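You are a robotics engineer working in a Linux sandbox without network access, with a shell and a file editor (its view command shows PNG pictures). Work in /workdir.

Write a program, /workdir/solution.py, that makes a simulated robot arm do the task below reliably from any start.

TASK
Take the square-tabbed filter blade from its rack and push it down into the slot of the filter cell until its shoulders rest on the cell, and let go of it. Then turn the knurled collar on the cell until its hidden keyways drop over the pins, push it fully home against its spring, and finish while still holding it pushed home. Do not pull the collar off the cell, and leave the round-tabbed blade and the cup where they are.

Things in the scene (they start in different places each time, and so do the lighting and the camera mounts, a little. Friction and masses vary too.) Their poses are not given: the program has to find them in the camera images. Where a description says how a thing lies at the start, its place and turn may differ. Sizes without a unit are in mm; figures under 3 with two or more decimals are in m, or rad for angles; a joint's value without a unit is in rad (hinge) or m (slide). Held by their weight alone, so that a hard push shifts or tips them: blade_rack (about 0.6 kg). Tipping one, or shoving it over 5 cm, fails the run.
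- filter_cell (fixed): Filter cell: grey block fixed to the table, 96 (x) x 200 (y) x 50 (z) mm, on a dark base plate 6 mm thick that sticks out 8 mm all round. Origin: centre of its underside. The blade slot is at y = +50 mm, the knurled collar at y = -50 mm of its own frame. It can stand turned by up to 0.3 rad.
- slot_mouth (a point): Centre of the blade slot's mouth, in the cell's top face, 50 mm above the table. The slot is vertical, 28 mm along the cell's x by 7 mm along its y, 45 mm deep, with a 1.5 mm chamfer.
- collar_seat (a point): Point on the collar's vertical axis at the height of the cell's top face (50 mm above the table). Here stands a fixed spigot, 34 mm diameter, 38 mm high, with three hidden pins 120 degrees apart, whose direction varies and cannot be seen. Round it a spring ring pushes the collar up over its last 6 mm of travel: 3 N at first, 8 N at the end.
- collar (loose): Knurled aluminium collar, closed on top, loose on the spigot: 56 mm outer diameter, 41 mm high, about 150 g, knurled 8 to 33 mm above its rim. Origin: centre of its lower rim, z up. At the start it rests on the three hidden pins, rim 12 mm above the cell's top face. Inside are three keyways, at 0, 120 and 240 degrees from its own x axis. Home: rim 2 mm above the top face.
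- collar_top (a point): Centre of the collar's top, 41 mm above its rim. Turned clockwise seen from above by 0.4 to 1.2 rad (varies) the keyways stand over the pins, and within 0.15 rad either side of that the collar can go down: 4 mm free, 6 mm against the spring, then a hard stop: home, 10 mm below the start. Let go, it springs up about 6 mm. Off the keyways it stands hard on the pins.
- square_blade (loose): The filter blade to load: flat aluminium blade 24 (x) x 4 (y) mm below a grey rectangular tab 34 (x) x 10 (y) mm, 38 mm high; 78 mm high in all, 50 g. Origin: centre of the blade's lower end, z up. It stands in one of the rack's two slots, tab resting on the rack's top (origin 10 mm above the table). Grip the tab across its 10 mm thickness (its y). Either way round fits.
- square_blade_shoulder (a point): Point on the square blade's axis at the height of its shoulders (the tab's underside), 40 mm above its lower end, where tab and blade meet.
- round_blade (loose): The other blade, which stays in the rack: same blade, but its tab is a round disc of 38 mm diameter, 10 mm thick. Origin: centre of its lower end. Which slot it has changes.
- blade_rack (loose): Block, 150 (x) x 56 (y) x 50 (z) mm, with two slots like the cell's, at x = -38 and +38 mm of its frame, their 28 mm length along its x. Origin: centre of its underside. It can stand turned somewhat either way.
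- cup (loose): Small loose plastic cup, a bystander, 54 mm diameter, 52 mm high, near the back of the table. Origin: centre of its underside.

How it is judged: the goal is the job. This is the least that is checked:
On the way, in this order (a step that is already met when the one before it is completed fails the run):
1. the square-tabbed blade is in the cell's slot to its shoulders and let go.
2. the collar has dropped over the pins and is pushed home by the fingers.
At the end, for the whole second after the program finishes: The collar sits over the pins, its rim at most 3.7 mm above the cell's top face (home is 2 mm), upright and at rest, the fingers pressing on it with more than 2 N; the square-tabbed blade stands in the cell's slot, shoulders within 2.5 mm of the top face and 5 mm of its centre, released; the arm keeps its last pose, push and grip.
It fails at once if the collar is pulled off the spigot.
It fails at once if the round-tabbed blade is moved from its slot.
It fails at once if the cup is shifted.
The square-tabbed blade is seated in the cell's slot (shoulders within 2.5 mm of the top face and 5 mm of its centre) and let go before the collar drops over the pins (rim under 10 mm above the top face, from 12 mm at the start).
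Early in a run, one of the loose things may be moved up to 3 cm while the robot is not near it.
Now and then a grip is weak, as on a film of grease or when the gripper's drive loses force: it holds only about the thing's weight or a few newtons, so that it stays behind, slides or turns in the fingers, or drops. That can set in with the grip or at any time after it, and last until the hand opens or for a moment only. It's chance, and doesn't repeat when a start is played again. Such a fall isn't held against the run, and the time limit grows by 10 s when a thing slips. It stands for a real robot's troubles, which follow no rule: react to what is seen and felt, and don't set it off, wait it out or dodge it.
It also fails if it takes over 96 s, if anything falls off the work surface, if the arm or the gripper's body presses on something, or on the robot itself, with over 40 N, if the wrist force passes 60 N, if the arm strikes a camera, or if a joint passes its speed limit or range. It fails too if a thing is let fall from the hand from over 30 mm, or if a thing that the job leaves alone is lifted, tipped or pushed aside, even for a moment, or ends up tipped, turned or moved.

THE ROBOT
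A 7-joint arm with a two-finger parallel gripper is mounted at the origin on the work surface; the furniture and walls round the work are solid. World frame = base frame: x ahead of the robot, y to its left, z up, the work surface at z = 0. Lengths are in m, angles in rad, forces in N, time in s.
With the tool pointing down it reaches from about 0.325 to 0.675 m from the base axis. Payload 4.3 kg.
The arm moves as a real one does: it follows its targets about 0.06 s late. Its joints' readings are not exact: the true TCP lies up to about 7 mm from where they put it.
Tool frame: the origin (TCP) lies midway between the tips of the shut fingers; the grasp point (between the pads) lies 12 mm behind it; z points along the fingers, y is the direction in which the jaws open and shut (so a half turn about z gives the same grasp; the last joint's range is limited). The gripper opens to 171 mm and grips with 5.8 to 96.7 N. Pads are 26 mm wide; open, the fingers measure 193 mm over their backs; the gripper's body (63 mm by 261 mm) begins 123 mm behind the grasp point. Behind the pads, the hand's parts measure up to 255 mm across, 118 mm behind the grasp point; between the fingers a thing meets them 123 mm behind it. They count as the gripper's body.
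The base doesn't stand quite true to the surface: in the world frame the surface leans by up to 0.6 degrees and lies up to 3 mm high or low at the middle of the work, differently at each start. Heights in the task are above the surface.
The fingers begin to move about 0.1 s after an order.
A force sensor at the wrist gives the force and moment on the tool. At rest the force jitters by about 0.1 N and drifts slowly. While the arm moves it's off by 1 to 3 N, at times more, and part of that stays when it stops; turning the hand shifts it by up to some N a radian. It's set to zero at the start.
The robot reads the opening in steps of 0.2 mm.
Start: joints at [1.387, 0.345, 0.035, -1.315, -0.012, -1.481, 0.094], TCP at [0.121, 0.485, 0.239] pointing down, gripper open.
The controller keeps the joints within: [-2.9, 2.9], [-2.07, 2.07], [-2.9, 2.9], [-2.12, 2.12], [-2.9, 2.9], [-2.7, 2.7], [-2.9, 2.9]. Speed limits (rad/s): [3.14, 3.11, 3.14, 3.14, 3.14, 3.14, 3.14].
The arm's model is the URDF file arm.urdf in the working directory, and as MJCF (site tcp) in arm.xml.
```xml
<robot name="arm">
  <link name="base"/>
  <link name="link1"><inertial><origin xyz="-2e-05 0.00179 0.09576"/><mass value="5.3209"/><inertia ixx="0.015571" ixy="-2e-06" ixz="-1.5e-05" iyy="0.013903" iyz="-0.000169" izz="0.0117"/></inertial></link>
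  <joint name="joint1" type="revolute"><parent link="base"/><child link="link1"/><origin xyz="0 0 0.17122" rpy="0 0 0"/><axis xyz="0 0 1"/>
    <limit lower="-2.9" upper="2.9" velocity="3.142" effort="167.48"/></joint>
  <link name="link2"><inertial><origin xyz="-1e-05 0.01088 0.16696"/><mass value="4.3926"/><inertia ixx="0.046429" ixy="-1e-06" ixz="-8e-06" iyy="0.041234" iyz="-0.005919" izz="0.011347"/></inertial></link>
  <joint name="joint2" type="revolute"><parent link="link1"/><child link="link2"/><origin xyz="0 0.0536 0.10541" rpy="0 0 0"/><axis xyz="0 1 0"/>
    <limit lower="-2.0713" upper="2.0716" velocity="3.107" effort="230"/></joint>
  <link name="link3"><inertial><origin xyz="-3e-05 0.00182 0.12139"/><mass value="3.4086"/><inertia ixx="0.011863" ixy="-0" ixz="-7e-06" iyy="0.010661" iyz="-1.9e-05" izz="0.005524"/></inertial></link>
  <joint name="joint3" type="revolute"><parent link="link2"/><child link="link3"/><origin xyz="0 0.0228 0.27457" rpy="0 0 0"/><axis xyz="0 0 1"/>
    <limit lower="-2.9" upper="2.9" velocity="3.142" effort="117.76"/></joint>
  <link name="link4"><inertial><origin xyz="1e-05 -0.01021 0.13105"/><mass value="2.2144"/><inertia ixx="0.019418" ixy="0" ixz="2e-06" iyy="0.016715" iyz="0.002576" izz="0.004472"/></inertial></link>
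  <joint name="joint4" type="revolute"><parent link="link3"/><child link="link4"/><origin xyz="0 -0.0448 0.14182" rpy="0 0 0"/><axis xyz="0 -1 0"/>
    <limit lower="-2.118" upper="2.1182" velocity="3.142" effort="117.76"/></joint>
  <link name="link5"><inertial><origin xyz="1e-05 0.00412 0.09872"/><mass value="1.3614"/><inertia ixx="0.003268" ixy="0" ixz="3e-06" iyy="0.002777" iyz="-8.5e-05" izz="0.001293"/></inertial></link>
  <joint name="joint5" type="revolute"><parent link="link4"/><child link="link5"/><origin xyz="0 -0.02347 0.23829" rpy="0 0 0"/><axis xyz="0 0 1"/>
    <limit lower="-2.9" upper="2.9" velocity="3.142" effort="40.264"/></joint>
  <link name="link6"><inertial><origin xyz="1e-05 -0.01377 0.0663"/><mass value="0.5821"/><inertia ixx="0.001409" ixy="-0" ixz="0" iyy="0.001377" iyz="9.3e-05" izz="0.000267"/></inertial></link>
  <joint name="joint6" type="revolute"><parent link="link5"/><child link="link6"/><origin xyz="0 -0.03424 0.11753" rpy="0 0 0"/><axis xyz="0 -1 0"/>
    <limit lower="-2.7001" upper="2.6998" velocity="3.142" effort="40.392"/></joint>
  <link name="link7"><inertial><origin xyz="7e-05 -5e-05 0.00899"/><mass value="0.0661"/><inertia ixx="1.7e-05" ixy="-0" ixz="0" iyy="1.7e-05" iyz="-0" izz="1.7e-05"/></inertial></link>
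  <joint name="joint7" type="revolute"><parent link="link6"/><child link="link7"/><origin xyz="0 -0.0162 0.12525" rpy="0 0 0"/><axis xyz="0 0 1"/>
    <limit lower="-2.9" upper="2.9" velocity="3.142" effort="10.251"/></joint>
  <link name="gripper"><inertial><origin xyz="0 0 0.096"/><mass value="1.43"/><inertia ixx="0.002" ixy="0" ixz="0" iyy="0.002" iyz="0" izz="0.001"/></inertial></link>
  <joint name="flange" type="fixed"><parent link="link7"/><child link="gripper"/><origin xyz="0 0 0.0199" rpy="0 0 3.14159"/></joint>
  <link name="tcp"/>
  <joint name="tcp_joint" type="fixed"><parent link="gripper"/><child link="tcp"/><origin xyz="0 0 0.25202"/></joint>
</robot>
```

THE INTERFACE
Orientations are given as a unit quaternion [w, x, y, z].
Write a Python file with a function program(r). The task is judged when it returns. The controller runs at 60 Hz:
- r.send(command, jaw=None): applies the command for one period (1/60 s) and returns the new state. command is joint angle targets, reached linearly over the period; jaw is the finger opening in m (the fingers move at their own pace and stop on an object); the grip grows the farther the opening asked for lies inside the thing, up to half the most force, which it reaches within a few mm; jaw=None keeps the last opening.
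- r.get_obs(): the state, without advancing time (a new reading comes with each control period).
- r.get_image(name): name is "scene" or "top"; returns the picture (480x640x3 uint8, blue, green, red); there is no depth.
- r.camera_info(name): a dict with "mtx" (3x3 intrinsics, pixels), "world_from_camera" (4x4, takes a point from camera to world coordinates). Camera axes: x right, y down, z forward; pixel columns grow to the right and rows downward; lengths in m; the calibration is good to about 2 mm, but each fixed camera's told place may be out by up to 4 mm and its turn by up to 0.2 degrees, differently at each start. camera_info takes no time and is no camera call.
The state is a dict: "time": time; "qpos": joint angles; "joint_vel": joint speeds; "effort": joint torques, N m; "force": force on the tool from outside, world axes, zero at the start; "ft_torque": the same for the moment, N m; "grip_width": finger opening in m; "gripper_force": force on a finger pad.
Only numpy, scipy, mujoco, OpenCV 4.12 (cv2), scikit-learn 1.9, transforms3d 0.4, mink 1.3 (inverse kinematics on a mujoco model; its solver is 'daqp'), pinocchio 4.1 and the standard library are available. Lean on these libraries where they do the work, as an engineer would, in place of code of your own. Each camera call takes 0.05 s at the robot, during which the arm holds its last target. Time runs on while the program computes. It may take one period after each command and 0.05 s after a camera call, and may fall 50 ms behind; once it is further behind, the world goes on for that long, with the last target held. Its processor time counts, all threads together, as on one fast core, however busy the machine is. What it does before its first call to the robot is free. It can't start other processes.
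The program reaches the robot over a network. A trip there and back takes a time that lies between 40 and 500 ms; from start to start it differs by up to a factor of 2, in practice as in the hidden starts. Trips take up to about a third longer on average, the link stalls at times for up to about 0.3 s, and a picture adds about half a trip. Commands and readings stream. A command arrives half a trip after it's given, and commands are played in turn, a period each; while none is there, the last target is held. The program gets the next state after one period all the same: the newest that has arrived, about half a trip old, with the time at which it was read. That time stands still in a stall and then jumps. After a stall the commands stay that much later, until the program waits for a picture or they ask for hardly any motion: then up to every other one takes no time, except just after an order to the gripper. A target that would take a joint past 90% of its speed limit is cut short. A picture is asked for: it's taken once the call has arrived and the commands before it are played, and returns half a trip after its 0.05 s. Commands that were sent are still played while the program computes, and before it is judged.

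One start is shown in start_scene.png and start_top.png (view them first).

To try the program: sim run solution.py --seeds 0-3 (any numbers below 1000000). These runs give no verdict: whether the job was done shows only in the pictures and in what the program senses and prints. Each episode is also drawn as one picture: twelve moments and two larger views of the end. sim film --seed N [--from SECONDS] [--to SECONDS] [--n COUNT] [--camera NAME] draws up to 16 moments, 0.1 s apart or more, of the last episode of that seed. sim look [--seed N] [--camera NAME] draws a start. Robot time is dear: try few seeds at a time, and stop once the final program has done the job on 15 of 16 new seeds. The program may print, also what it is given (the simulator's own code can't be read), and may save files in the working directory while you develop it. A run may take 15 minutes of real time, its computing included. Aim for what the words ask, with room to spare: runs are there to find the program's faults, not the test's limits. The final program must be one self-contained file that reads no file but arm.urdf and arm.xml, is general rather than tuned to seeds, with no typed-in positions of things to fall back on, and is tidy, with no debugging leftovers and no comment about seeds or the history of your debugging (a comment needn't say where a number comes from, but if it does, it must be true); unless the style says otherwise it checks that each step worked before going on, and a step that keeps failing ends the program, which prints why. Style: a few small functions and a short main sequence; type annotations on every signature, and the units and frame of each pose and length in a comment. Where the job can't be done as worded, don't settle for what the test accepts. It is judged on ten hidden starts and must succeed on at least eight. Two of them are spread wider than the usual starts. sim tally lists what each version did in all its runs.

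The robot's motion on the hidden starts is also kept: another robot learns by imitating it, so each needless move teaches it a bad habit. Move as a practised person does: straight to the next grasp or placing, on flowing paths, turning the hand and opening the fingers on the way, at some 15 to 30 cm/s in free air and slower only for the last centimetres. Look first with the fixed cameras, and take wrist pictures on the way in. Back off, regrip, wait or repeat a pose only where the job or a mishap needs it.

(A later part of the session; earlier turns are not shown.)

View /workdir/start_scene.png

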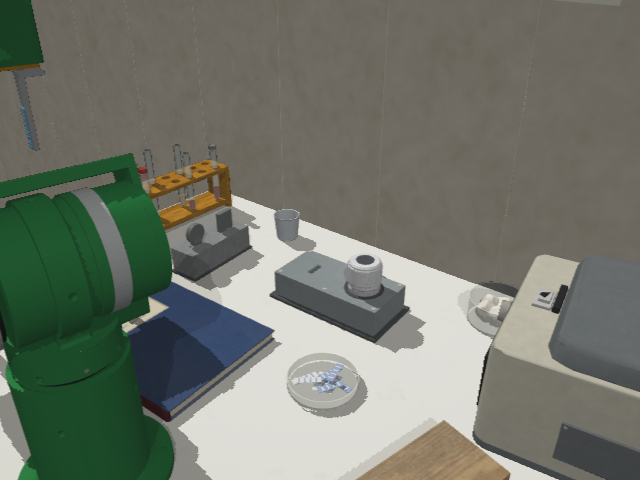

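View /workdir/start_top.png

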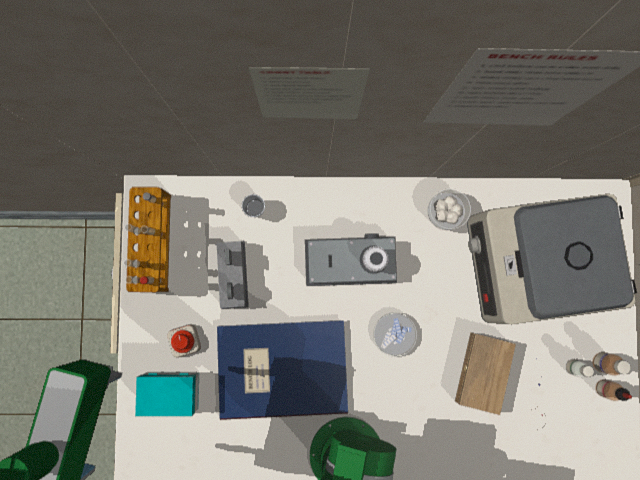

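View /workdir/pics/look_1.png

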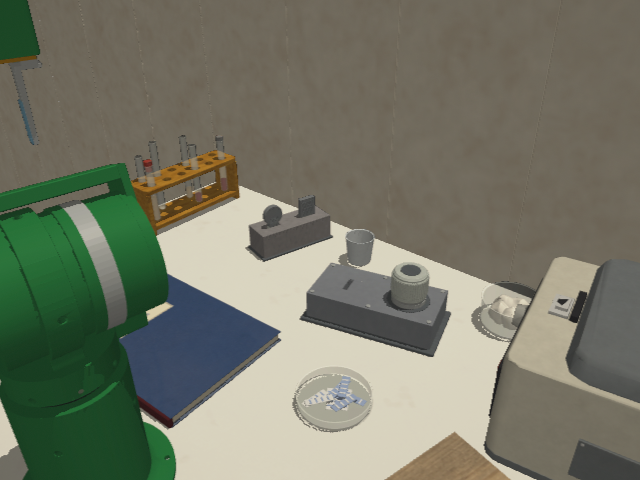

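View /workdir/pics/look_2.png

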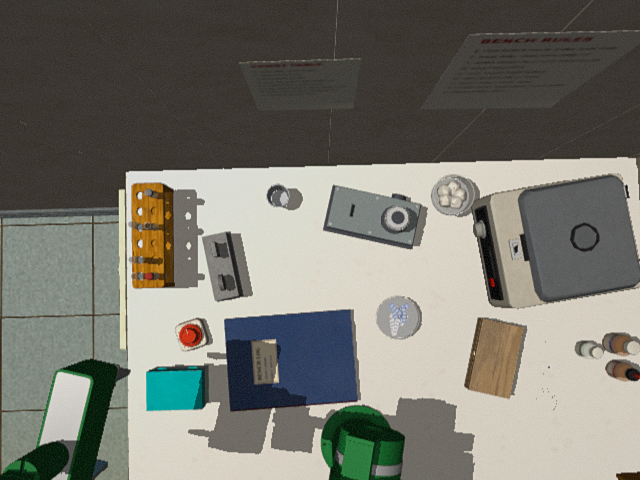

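```bash
cd /workdir; mkdir -p data dev; cat > dev/capture.py <<'E'
import pickle, time, numpy as np
def program(r):
    o=r.get_obs()
    d={'obs':o}
    for n in ('scene','top'):
        d[n]=r.get_image(n); d[n+'_info']=r.camera_info(n)
        print(n, r.get_obs()['time'])
    d['top2']=r.get_image('top')
    name='data/cap_%d.pkl'%time.time_ns()
    pickle.dump(d,open(name,'wb'))
    print(name)
    np.set_printoptions(precision=4,suppress=True)
    print(o, d['scene_info'], d['top_info'])
E
time sim run dev/capture.py --seeds 0-1; ls data pics
```

```text
seed 0: ran (2.61 s)
  peaks (forces smoothed over 0.04 s; joint_speed as a share of its limit): {'wrist_N': 0.03, 'joint_speed': 0.0}
  printed:
    scene 0.2667
    top 0.7667
    data/cap_1799217169200438000.pkl
    {'time': 0.0, 'qpos': array([ 1.3868,  0.3461,  0.0346, -1.316 , -0.0116, -1.4809,  0.0943]), 'joint_vel': array([-0.0012, -0.0007, -0.001 , -0.0001,  0.0005,  0.002 ,  0.0003]), 'effort': array([ -0.0528, -29.8546,  -1.4046,  14.3814,  -0.992 ,  -0.0031,
             0.0406]), 'force': array([0., 0., 0.]), 'ft_torque': array([-0.0039, -0.0025, -0.0059]), 'gripper_force': 0.0, 'grip_width': 0.170694} {'mtx': array([[566.6527,   0.    , 324.8125],
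           [  0.    , 566.6527, 228.5537],
           [  0.    ,   0.    ,   1.    ]]), 'world_from_camera': array([[ 0.6343, -0.3918,  0.6665, -0.1756],
           [-0.7724, -0.2854,  0.5673, -0.4936],
           [-0.032 , -0.8747, -0.4837,  0.5573],
           [ 0.    ,  0.    ,  0.    ,  1.    ]])} {'mtx': array([[597.6312,   0.    , 319.4616],
           [  0.    , 597.6312, 236.8445],
           [  0.    ,   0.    ,   1.    ]]), 'world_from_camera': array([[ 0.0041, -0.9978,  0.0666,  0.4077],
           [-1.    , -0.0038,  0.0041,  0.0815],
           [-0.0038, -0.0666, -0.9978,  1.4019],
           [ 0.    ,  0.    ,  0.    ,  1.    ]])}
seed 1: ran (2.35 s, 0.05 s of it while the program computed)
  peaks (forces smoothed over 0.04 s; joint_speed as a share of its limit): {'wrist_N': 0.03, 'joint_speed': 0.0}
  printed:
    scene 0.2667
    top 0.6167
    data/cap_1799217164918551455.pkl
    {'time': 0.0, 'qpos': array([ 1.3868,  0.3461,  0.0345, -1.316 , -0.0116, -1.4809,  0.0943]), 'joint_vel': array([-0.0011, -0.    ,  0.0013,  0.0011,  0.0008,  0.001 ,  0.0004]), 'effort': array([ -0.2923, -38.2175,  -1.4608,  17.9427,  -1.2887,   0.0422,
             0.04  ]), 'force': array([0., 0., 0.]), 'ft_torque': array([ 0.0058, -0.0132,  0.0039]), 'gripper_force': 0.0, 'grip_width': 0.170694} {'mtx': array([[566.6527,   0.    , 324.8125],
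           [  0.    , 566.6527, 228.5537],
           [  0.    ,   0.    ,   1.    ]]), 'world_from_camera': array([[ 0.6391, -0.3815,  0.6678, -0.1557],
           [-0.7691, -0.3078,  0.5601, -0.4724],
           [-0.0081, -0.8716, -0.4902,  0.5677],
           [ 0.    ,  0.    ,  0.    ,  1.    ]])} {'mtx': array([[597.6312,   0.    , 319.4616],
           [  0.    , 597.6312, 236.8445],
           [  0.    ,   0.    ,   1.    ]]), 'world_from_camera': array([[-0.0193, -0.9992,  0.0338,  0.4213],
           [-0.9998,  0.019 , -0.0084,  0.0787],
           [ 0.0078, -0.0339, -0.9994,  1.3967],
           [ 0.    ,  0.    ,  0.    ,  1.    ]])}
2 run
data:
cap_1799217164918551455.pkl
cap_1799217169200438000.pkl

pics:
look_1.png
look_2.png

real	0m16.891s
user	0m0.036s
sys	0m0.008s
```

```bash
cd /workdir; mv data/cap_1799217169200438000.pkl data/s0.pkl; mv data/cap_1799217164918551455.pkl data/s1.pkl
sim run dev/capture.py --seeds 2-13 > dev/cap.log; python - <<'E'
import re,os
t=open('dev/cap.log').read()
for s,f in re.findall(r'seed (\d+): ran.*?(data/cap_\d+.pkl)',t,re.S): os.rename(f,f'data/s{s}.pkl')
E
grep -E "^seed|  top " dev/cap.log; ls data pics
cat > dev/mont.py <<'E'
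import pickle,cv2,numpy as np
D=[pickle.load(open(f'data/s{i}.pkl','rb')) for i in range(14)]
T=[cv2.resize(d['top'][140:340,150:470],None,fx=1.5,fy=1.5,interpolation=cv2.INTER_CUBIC) for d in D[:12]]
cv2.imwrite('dev/m_top.png',np.vstack([np.hstack(T[i:i+3]) for i in range(0,12,3)]))
T=[cv2.resize(d['scene'][160:380,140:500],None,fx=1.5,fy=1.5,interpolation=cv2.INTER_CUBIC) for d in D[:12]]
cv2.imwrite('dev/m_scene.png',np.vstack([np.hstack(T[i:i+3]) for i in range(0,12,3)]))
E
python dev/mont.py
```

View /workdir/dev/m_top.png

View /workdir/dev/m_scene.png

```text
seed 2: ran (2.41 s, 0.1 s of it while the program computed)
    top 0.675
seed 3: ran (2.84 s)
    top 0.8833
seed 4: ran (2.28 s)
    top 0.5667
seed 5: ran (2.33 s)
    top 0.5917
seed 6: ran (2.38 s, 0.07 s of it while the program computed)
    top 0.5667
seed 7: ran (2.48 s)
    top 0.65
seed 8: ran (2.45 s)
    top 0.65
seed 9: ran (2.55 s, 0.08 s of it while the program computed)
    top 0.725
seed 10: ran (2.4 s, 0.1 s of it while the program computed)
    top 0.5833
seed 11: ran (2.4 s)
    top 0.625
seed 12: ran (2.74 s)
    top 0.7667
seed 13: ran (2.63 s)
    top 0.7667
data:
s0.pkl
s1.pkl
s10.pkl
s11.pkl
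s12.pkl
s13.pkl
s2.pkl
s3.pkl
s4.pkl
s5.pkl
s6.pkl
s7.pkl
s8.pkl
s9.pkl

pics:
look_1.png
look_2.png
```

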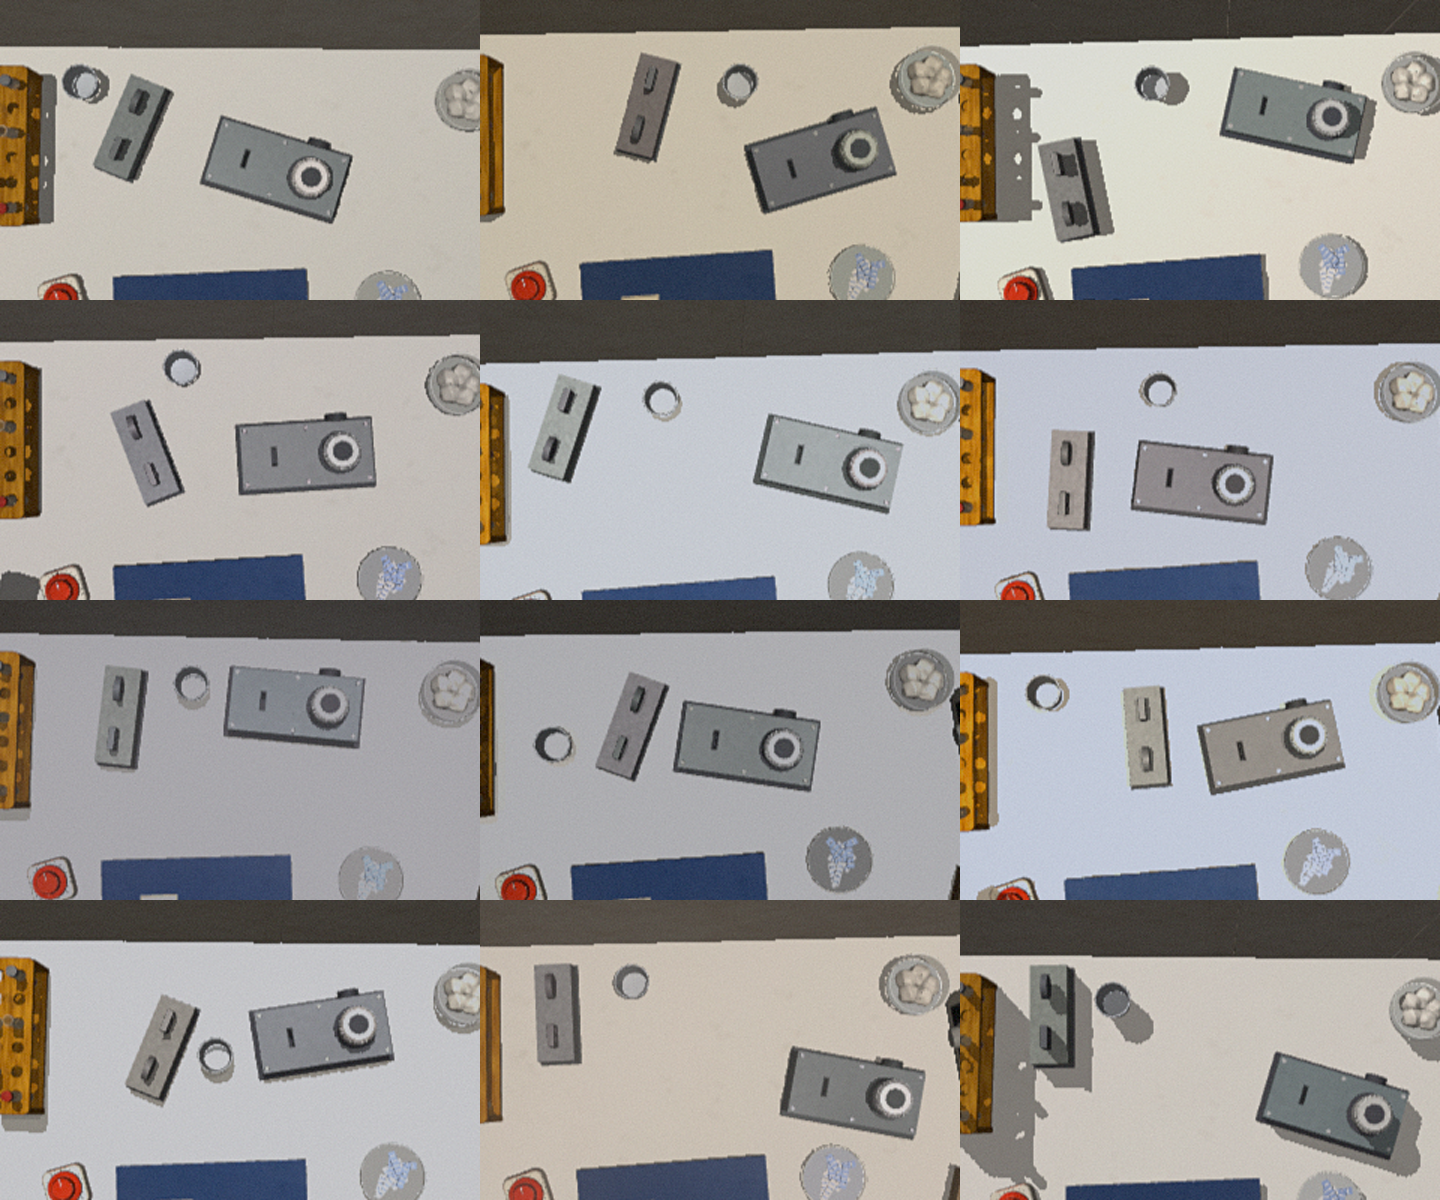

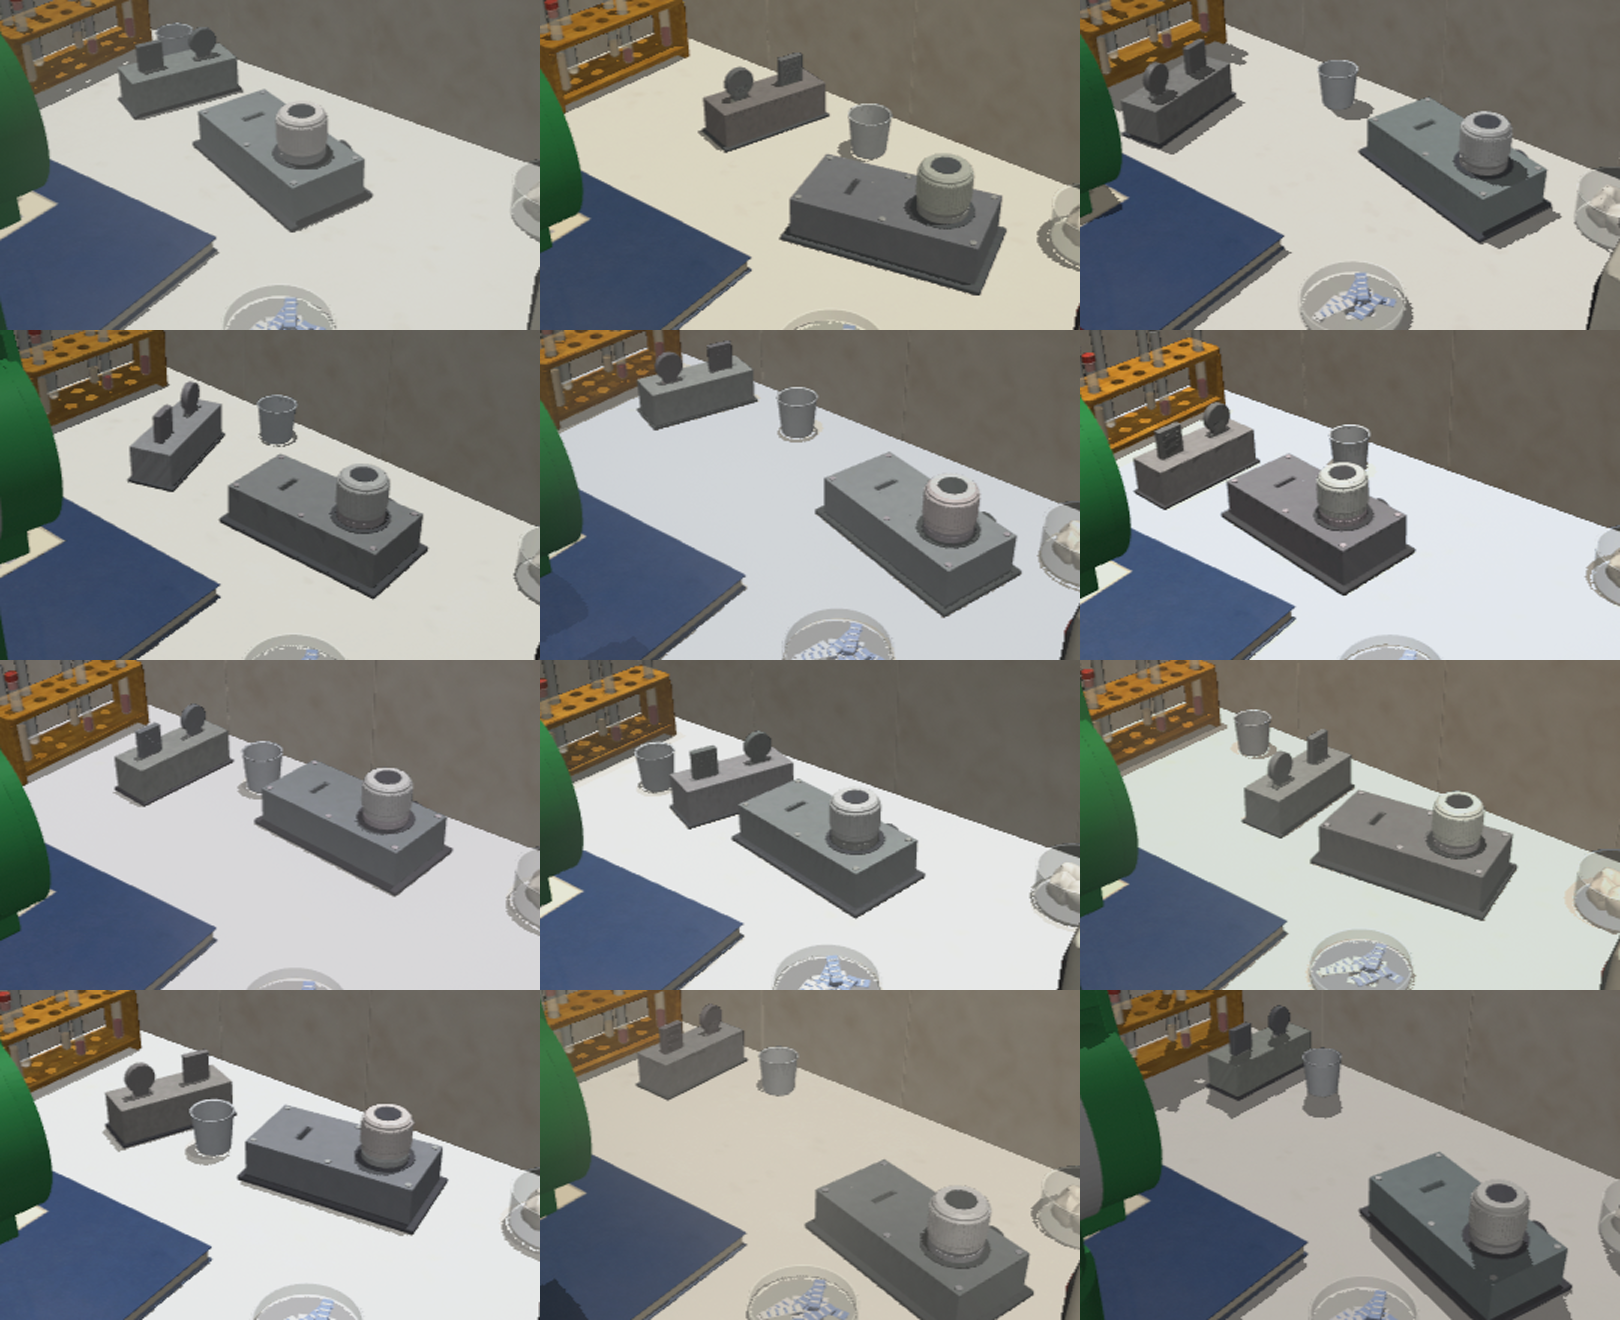

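```bash
cd /workdir; cat > dev/zoom.py <<'E'
import pickle,cv2,numpy as np
D=[pickle.load(open(f'data/s{i}.pkl','rb')) for i in range(14)]
z=lambda im,x,y,w,h,f: cv2.resize(im[y:y+h,x:x+w],None,fx=f,fy=f,interpolation=cv2.INTER_NEAREST)
cv2.imwrite('dev/z.png',np.vstack([z(D[5]['scene'],165,190,210,150,7),z(D[5]['top'],185,215,210,90,7)]))
E
python dev/zoom.py
```

View /workdir/dev/z.png

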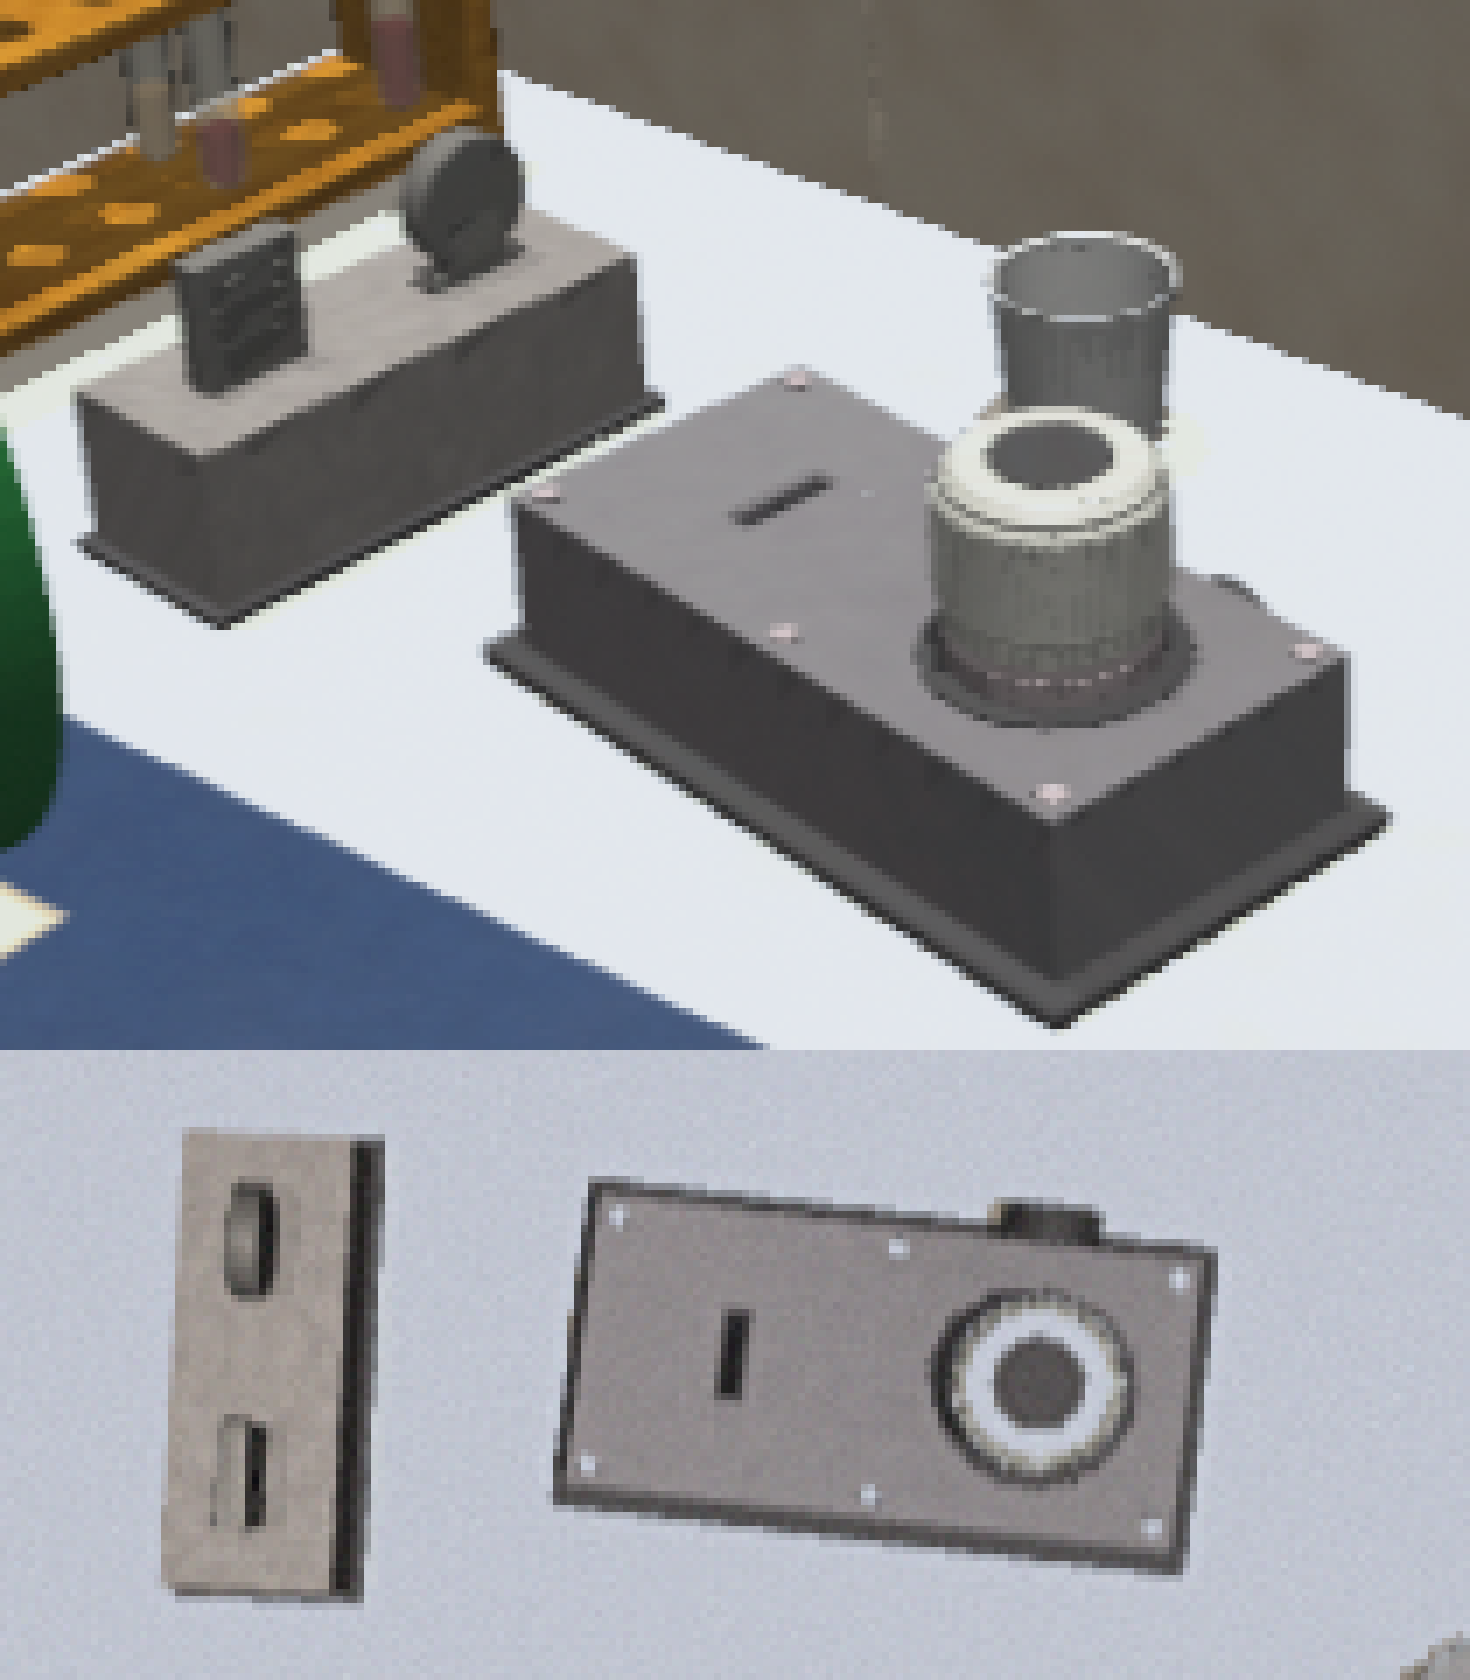

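```bash
cd /workdir; cat > dev/geo.py <<'E'
import pickle,cv2,numpy as np,mujoco
np.set_printoptions(precision=4,suppress=True)
d=pickle.load(open('data/s1.pkl','rb'))
def ray(info,uv):
    T=info['world_from_camera']; v=T[:3,:3]@np.linalg.solve(info['mtx'],[*uv,1.]); return T[:3,3],v/np.linalg.norm(v)
def tri(a,b):
    (p,u),(q,v)=ray(d['scene_info'],a),ray(d['top_info'],b)
    s=np.linalg.lstsq(np.c_[u,-v],q-p,rcond=None)[0]; return p+s[0]*u,q+s[1]*v
if __name__=='__main__':
    m=mujoco.MjModel.from_xml_path('arm.xml');x=mujoco.MjData(m);x.qpos[:]=d['obs']['qpos'];mujoco.mj_forward(m,x)
    print(x.site_xpos,x.site_xmat.reshape(3,3),x.xpos)
    cv2.imwrite('dev/z.png',np.vstack([cv2.resize(d[k],None,fx=2,fy=2,interpolation=cv2.INTER_CUBIC) for k in('scene','top')]))
E
python dev/geo.py
```

View /workdir/dev/z.png

```text
[[0.121  0.4849 0.238 ]] [[ 0.2423  0.9702 -0.0004]
 [ 0.9702 -0.2423 -0.0012]
 [-0.0012 -0.0001 -1.    ]] [[ 0.      0.      0.    ]
 [ 0.      0.      0.1712]
 [-0.0527  0.0098  0.2766]
 [-0.0581  0.1055  0.5349]
 [-0.005   0.1461  0.6678]
 [ 0.0538  0.3772  0.6459]
 [ 0.1052  0.4877  0.6352]
 [ 0.1211  0.4852  0.5099]
 [ 0.1211  0.4851  0.49  ]]
```

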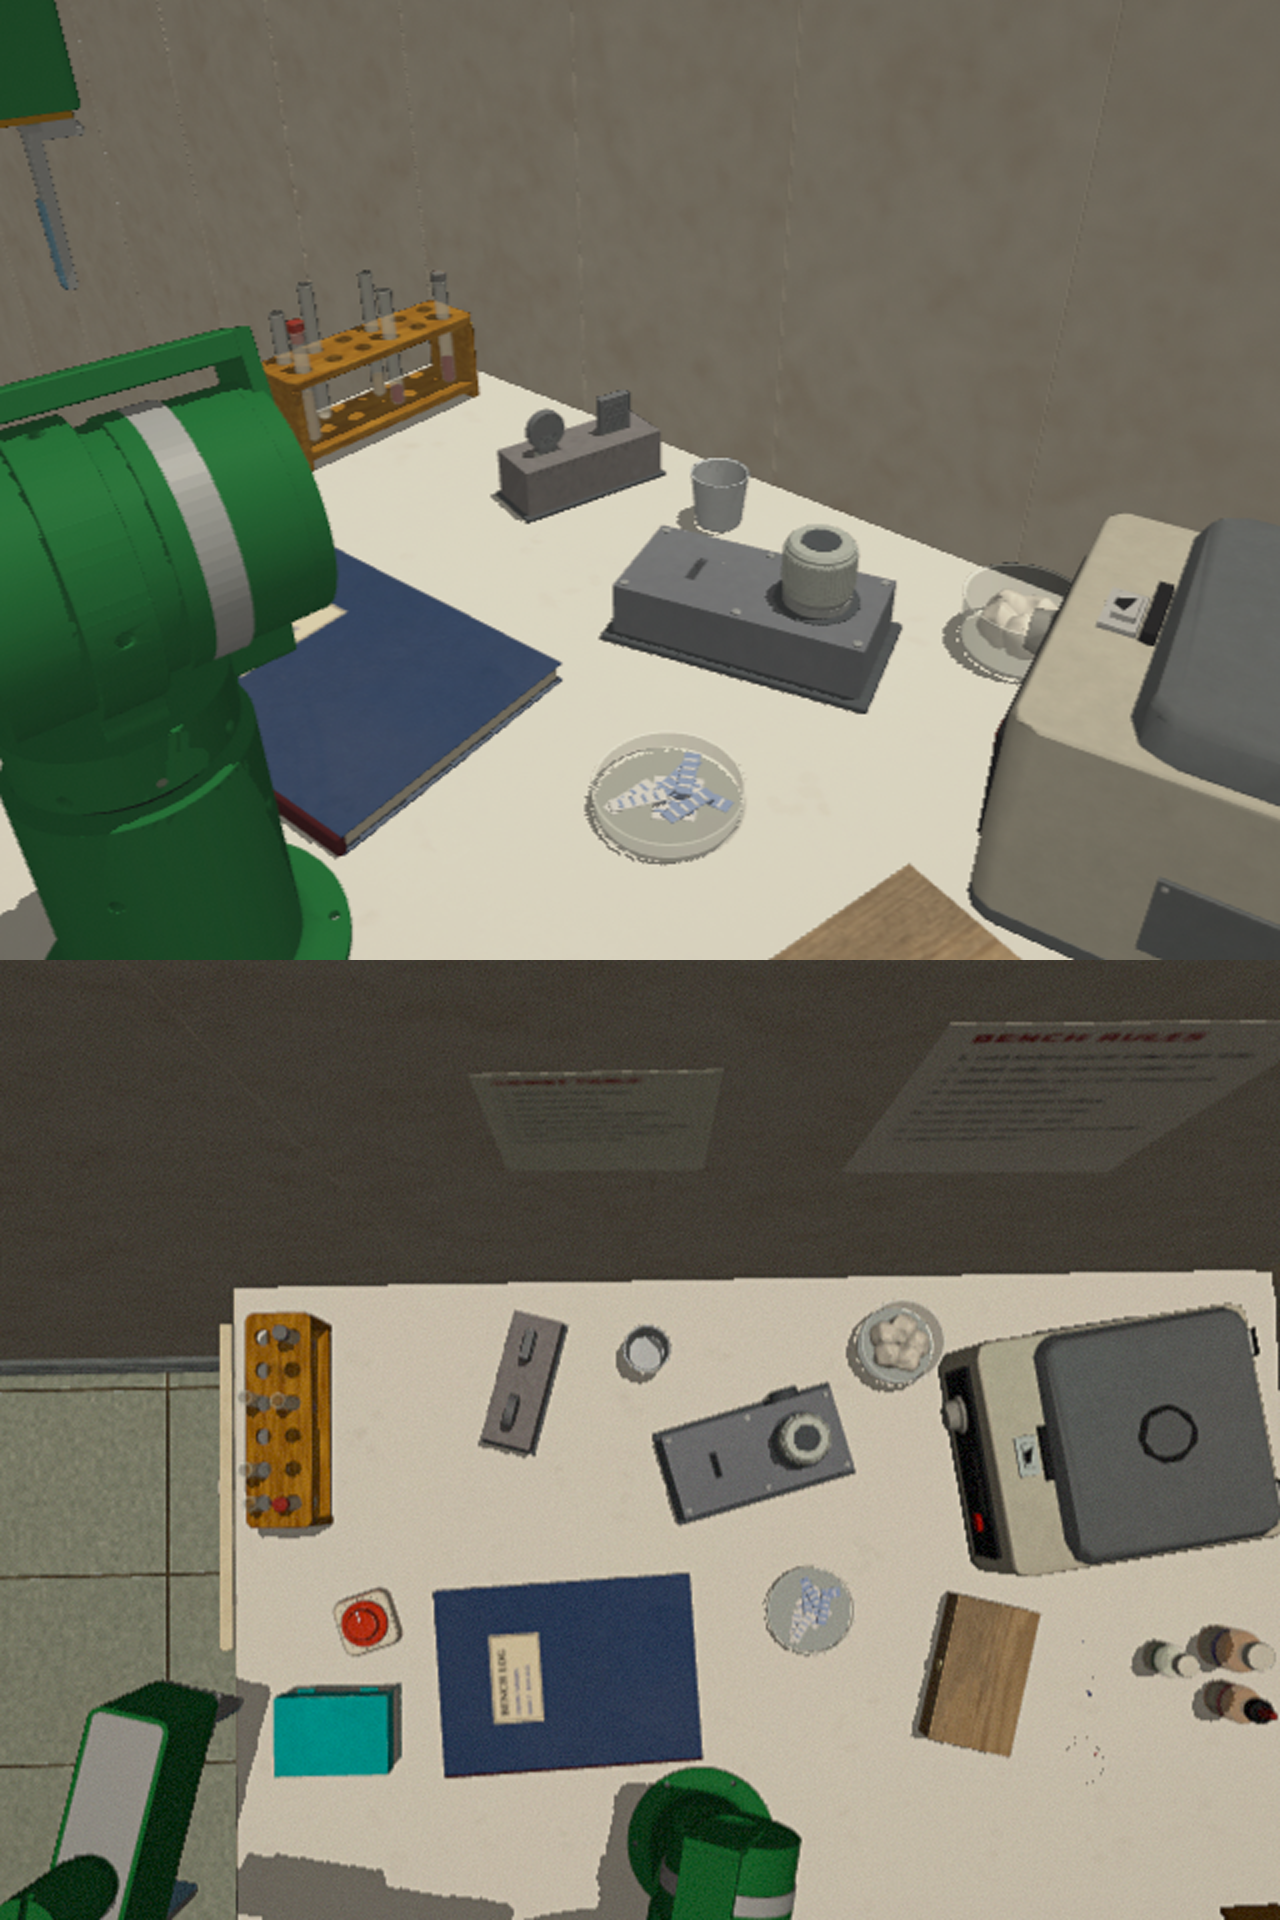

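```bash
cd /workdir; cat > dev/g2.py <<'E'
import sys; sys.path.insert(0,'dev')
from geo import *
h=lambda x,y:(x/2,y/2); t=lambda x,y:(x/2,(y-960)/2)
print('tube',tri(h(438,273),t(280,1335)))
print('tube2',tri(h(305,283),t(245,1472)))
print('centrif',tri(h(1125,605),t(1027,1455)))
print('corner',tri(h(480,372),t(234,1288)))
p,v=ray(d['top_info'],t(100,1375)); print([p+v*(z-p[2])/v[2] for z in(-.7,-.8,-.9)])
E
python dev/g2.py
cat > dev/vis.py <<'E'
import pickle,cv2,numpy as np,time
from scipy.optimize import least_squares
from scipy.spatial.transform import Rotation as Rot
from dataclasses import dataclass

def pose(x,y,z,yaw):
    c,s=np.cos(yaw),np.sin(yaw)
    return np.array([[c,-s,0,x],[s,c,0,y],[0,0,1,z],[0,0,0,1.]])
def apply(T,p): return p@T[:3,:3].T+T[:3,3]
class View:
    def __init__(s,im,info):
        s.bgr=im; s.K=info['mtx']; s.T=info['world_from_camera']; s.Ti=np.linalg.inv(s.T)
        s.tone=np.log(im.astype(np.float32)+20)
    def project(s,p):
        c=apply(s.Ti,p)@s.K.T
        return c[...,:2]/c[...,2:]
def sample(im,uv):
    uv=uv.astype(np.float32)
    return cv2.remap(im,uv[...,0],uv[...,1],cv2.INTER_LINEAR,borderMode=cv2.BORDER_REPLICATE)

def coarse(view,size,n=3):
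    step=.002
    g=np.stack(np.meshgrid(np.arange(-.3,.3,step),np.arange(-.5,.5,step),[0.05],indexing='ij'),-1)[:,:,0]
    out=[]
    hx,hy=int(round(size[0]/2/step)),int(round(size[1]/2/step))
    gray=view.tone.mean(2)
    flat=cv2.GaussianBlur(sample(gray,view.project(g+[.5,.1,0])),(0,0),.7)
    H,W=flat.shape
    for yaw in np.arange(-.6,.61,.04):
        M=cv2.getRotationMatrix2D((W/2,H/2),-np.degrees(yaw),1)
        im=cv2.warpAffine(flat,M,(W,H),borderMode=cv2.BORDER_REPLICATE)
        gx,gy=cv2.Sobel(im,-1,0,1)/8,cv2.Sobel(im,-1,1,0)/8
        ex=cv2.blur(np.clip(np.abs(gx)-np.abs(gy),0,.05),(2*hy,1)); ey=cv2.blur(np.clip(np.abs(gy)-np.abs(gx),0,.05),(1,2*hx))
        sc=np.roll(ex,hx,0)*np.roll(ex,-hx,0)*np.roll(ey,hy,1)*np.roll(ey,-hy,1)
        _,v,_,loc=cv2.minMaxLoc(sc)
        u=cv2.invertAffineTransform(M)@[*loc,1]
        out.append((v**.25/.05,.2+u[1]*step,-.4+u[0]*step,yaw))
    return sorted(out,reverse=True)
if __name__=='__main__':
  np.set_printoptions(precision=3,suppress=True,linewidth=200)
  for i in range(14):
    d=pickle.load(open(f'data/s{i}.pkl','rb')); v=View(d['top'],d['top_info'])
    t=time.process_time()
    for size in((.096,.2),(.15,.056)):
        o=np.array(coarse(v,size)); far=[a for a in o if np.hypot(*(a[1:3]-o[0,1:3]))>.02]
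        print(i,o[0],far[0] if far else None,end=' ')
    print(time.process_time()-t)
E
python dev/vis.py
```

```text
tube (array([0.5796, 0.4355, 0.1497]), array([0.5736, 0.4407, 0.1505]))
tube2 (array([0.4377, 0.4658, 0.1732]), array([0.4311, 0.4706, 0.1746]))
centrif (array([ 0.4363, -0.3406,  0.162 ]), array([ 0.4333, -0.3339,  0.1597]))
corner (array([ 0.689 ,  0.5095, -0.0277]), array([ 0.6518,  0.5449, -0.0221]))
[array([ 0.613,  1.003, -0.7  ]), array([ 0.6221,  1.0471, -0.8   ]), array([ 0.6313,  1.0912, -0.9   ])]
0 [ 0.952  0.462  0.055 -0.28 ] [ 0.58   0.574  0.509 -0.04 ] 0 [ 0.973  0.526  0.278 -0.36 ] [0.73  0.448 0.464 0.   ] 0.38779213300000004
1 [ 0.933  0.446 -0.065  0.28 ] [ 0.573  0.516 -0.374  0.08 ] 1 [ 0.967  0.527  0.201 -0.28 ] [0.661 0.446 0.466 0.   ] 0.36524834100000003
2 [ 0.906  0.529 -0.051 -0.24 ] [ 0.589  0.573  0.511 -0.04 ] 2 [0.973 0.42  0.304 0.2  ] [0.757 0.448 0.464 0.   ] 0.3650545719999996
3 [ 0.978  0.462 -0.006  0.04 ] [ 0.612  0.568  0.501 -0.12 ] 3 [0.975 0.468 0.242 0.36 ] [0.767 0.448 0.458 0.   ] 0.38626439999999995
4 [ 0.959  0.478 -0.082 -0.24 ] [ 0.613  0.245 -0.378  0.08 ] 4 [ 0.947  0.541  0.326 -0.32 ] [0.719 0.444 0.464 0.   ] 0.36211183400000024
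5 [ 0.972  0.433  0.092 -0.12 ] [ 0.552  0.518 -0.376  0.08 ] 5 [ 0.954  0.44   0.299 -0.04 ] [0.602 0.446 0.466 0.12 ] 0.35281851100000017
6 [ 0.959  0.546  0.002 -0.08 ] [ 0.429  0.611 -0.296  0.2  ] 6 [ 0.934  0.518  0.277 -0.08 ] [0.623 0.445 0.462 0.04 ] 0.34148499500000007
7 [ 0.98   0.474  0.029 -0.16 ] [ 0.579  0.52  -0.378  0.08 ] 7 [ 0.978  0.506  0.207 -0.36 ] [0.736 0.448 0.464 0.   ] 0.3644708059999999
8 [ 0.977  0.49  -0.025  0.16 ] [ 0.707  0.22  -0.378  0.   ] 8 [0.95  0.507 0.172 0.04 ] [ 0.654  0.449  0.459 -0.08 ] 0.4522601040000005
9 [ 0.969  0.513 -0.015  0.16 ] [ 0.687  0.225 -0.373 -0.04 ] 9 [ 0.97   0.484  0.234 -0.36 ] [0.694 0.548 0.464 0.   ] 0.4187889949999999
10 [ 0.958  0.402 -0.131 -0.2  ] [ 0.587  0.571  0.514 -0.04 ] 10 [0.952 0.537 0.33  0.04 ] [ 0.476  0.483 -0.421  0.28 ] 0.3998229379999998
11 [ 0.923  0.416 -0.105 -0.28 ] [ 0.673  0.213 -0.369 -0.04 ] 11 [0.861 0.549 0.328 0.04 ] [ 0.515  0.442  0.469 -0.28 ] 0.4141310090000001
12 [ 0.97   0.49   0.061 -0.2  ] [ 0.612  0.215 -0.373 -0.04 ] 12 [ 0.973  0.441  0.265 -0.24 ] [0.719 0.446 0.466 0.   ] 0.3944778840000005
13 [ 0.965  0.541 -0.022 -0.16 ] [ 0.532  0.519 -0.38   0.04 ] 13 [ 0.967  0.433  0.3   -0.44 ] [0.658 0.544 0.464 0.   ] 0.390793983
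```

```bash
cd /workdir; cat > dev/g3.py <<'E'
import sys; sys.path.insert(0,'dev')
from vis import *
np.set_printoptions(precision=3,suppress=True,linewidth=200)
rows=[]
D=[pickle.load(open(f'data/s{i}.pkl','rb')) for i in range(14)]
for X in (.65,.67,.70,.73):
  ims=[]
  for k in ('scene','top'):
    acc=0;n=0
    for d in D:
        v=View(d[k],d[k+'_info'])
        Z,Y=np.meshgrid(np.arange(.6,0,-.002),np.arange(.9,-.6,-.002),indexing='ij')
        uv=v.project(np.stack([Y*0+X,Y,Z],-1)); ok=(uv[...,0]>0)&(uv[...,0]<639)&(uv[...,1]>0)&(uv[...,1]<479)
        g=sample(v.tone.mean(2),uv); g=g-cv2.GaussianBlur(g,(0,0),8); acc=acc+g*ok;n=n+ok
    ims.append(np.clip(128+acc/np.maximum(n,1)*1500,0,255))
  rows.append(np.vstack(ims))
cv2.imwrite('dev/z.png',np.vstack([np.hstack(rows[:2]),np.hstack(rows[2:])]).astype(np.uint8))
for d in D:
    v=View(d['top'],d['top_info']); xs=np.arange(.6,.72,.0005); r=[]
    for y in(-.05,.12,.4):
        g=sample(v.tone.mean(2),v.project(np.stack([xs,xs*0+y,xs*0],-1)[None]))[0]; r.append(xs[np.argmin(g[4:]-g[:-4])+2])
    print(np.array(r))
E
python dev/g3.py
```

View /workdir/dev/z.png

```text
[0.654 0.656 0.658]
[0.65  0.649 0.649]
[0.655 0.655 0.656]
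[0.652 0.652 0.651]
[0.647 0.647 0.649]
[0.651 0.65  0.653]
[0.655 0.654 0.652]
[0.655 0.655 0.654]
[0.651 0.651 0.651]
[0.657 0.658 0.658]
[0.653 0.652 0.653]
[0.645 0.646 0.646]
[0.652 0.652 0.654]
[0.654 0.655 0.654]
```

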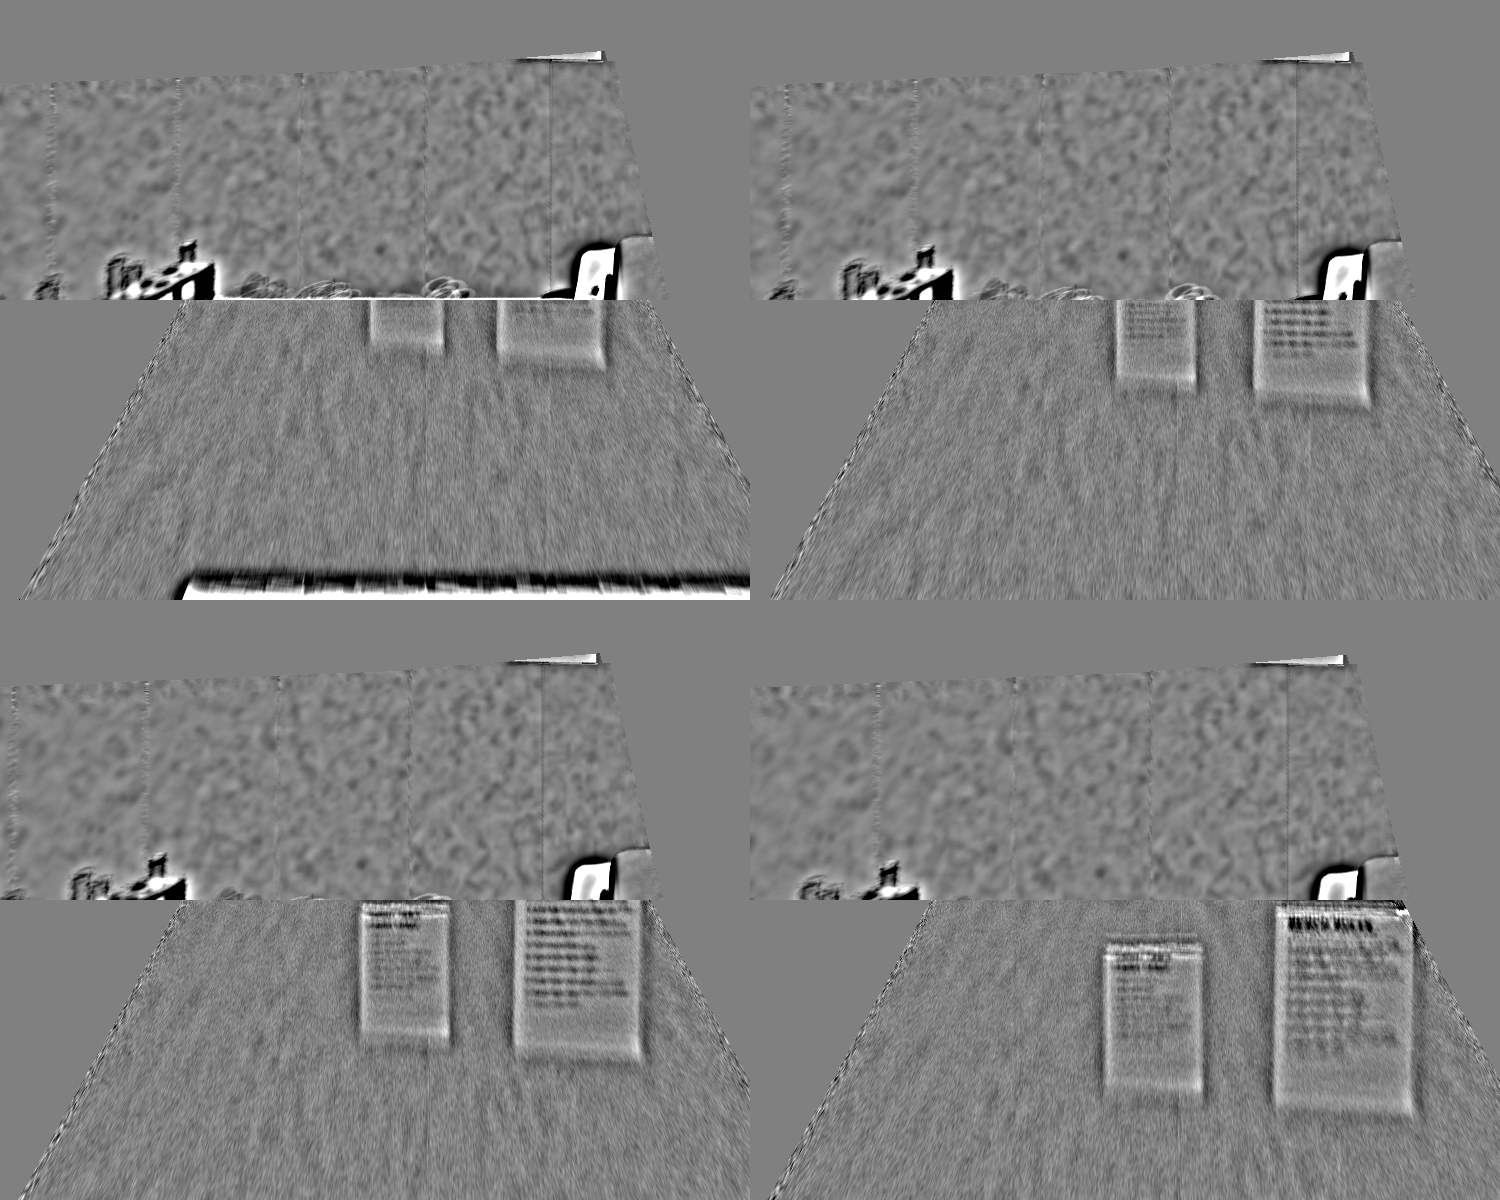

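```bash
cd /workdir; cat > dev/probe.py <<'E'
import pickle,time,cv2,numpy as np,mujoco,mink
from scipy.spatial.transform import Rotation as Rot
E
sed -n '/^def pose/,/^if __name__/p' dev/vis.py | head -n -1 >> dev/probe.py
cat >> dev/probe.py <<'E'
M=mujoco.MjModel.from_xml_path('arm.xml')
def program(r):
    cfg=mink.Configuration(M); o=r.get_obs(); cfg.update(o['qpos'])
    task=mink.FrameTask('tcp','site',1.,1.); post=mink.PostureTask(M,[0,0,1e-2,0,0,0,0]); post.set_target(np.zeros(7))
    cur=np.array([.121,.485,.238,1.326,0.]); log=[]; shots=[]
    def step(p,jaw=None):
        R=Rot.from_euler('ZY',[p[3],-p[4]]).as_matrix()@np.diag([1.,-1,-1])
        task.set_target(mink.SE3.from_rotation_and_translation(mink.SO3.from_matrix(R),p[:3]))
        for _ in range(2): cfg.integrate_inplace(mink.solve_ik(cfg,[task,post],1/60,'daqp',damping=1e-6),1/60)
        o=r.send(cfg.q,jaw); log.append((p.copy(),cfg.q.copy(),o)); return o
    def move(p,T,jaw=None):
        nonlocal cur
        p=np.array(p,float)
        for s in np.linspace(0,1,int(T*60)): step(cur+(p-cur)*s**3*(10-15*s+6*s*s),jaw)
        cur=p
    def shot():
        d={n:r.get_image(n) for n in('scene','top')}
        for n in('scene','top'): d[n+'_info']=r.camera_info(n)
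        d['obs']=r.get_obs(); shots.append(d); return d
    d=shot(); v=View(d['top'],d['top_info'])
    c=coarse(v,(.096,.2))[0]; k=coarse(v,(.15,.056))[0]
    move([min(k[1],.52),k[2],.2,k[3],0],2.5,.035)
    move([min(k[1],.52),k[2],.115,k[3],0],.8); shot()
    s=apply(pose(c[1],c[2],0,c[3]),np.array([0,.05,0]))
    move([s[0],s[1],.115,c[3],0],1.5,.01); shot()
    move([.42,-.05,.14,.9,0],1.5,.08); shot()
    move([.42,.12,.14,-.7,0],1.5,.08); shot()
    s=apply(pose(c[1],c[2],0,c[3]),np.array([0,.02,0]))
    move([s[0],s[1],.13,c[3],0],1.3,0.)
    move([s[0],s[1],.06,c[3],0],.8,0.)
    for _ in range(20): o=step(cur)
    f0=o['force']
    while o['force'][2]-f0[2]<5 and cur[2]>.035: cur[2]-=.004/60; o=step(cur)
    for _ in range(30): o=step(cur)
    shot()
    move(cur+[0,.001,0,0,0],.5);move(cur,.4);move(cur+[.001,0,0,0,0],.5);move(cur,.4)
    move(cur+[0,0,.01,0,0],.5)
    name='data/probe_%d.pkl'%time.time_ns(); pickle.dump((shots,log),open(name,'wb')); print(name)
E
sim run dev/probe.py --seeds 1,5 || sim run dev/probe.py --seeds 1-2
```

```text
seed 1: ran (21.25 s, 0.32 s of it while the program computed)
  peaks (forces smoothed over 0.04 s; joint_speed as a share of its limit): {'wrist_N': 29.5, 'joint_speed': 0.79}
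  printed:
    data/probe_1799217510080216434.pkl
seed 5: ran (21.74 s, 0.23 s of it while the program computed)
  peaks (forces smoothed over 0.04 s; joint_speed as a share of its limit): {'wrist_N': 37.24, 'joint_speed': 0.79}
  printed:
    data/probe_1799217511813855215.pkl
seed 1 drawn, picture: /workdir/pics/film_16_1.png
seed 5 drawn, picture: /workdir/pics/film_16_5.png
2 run
```

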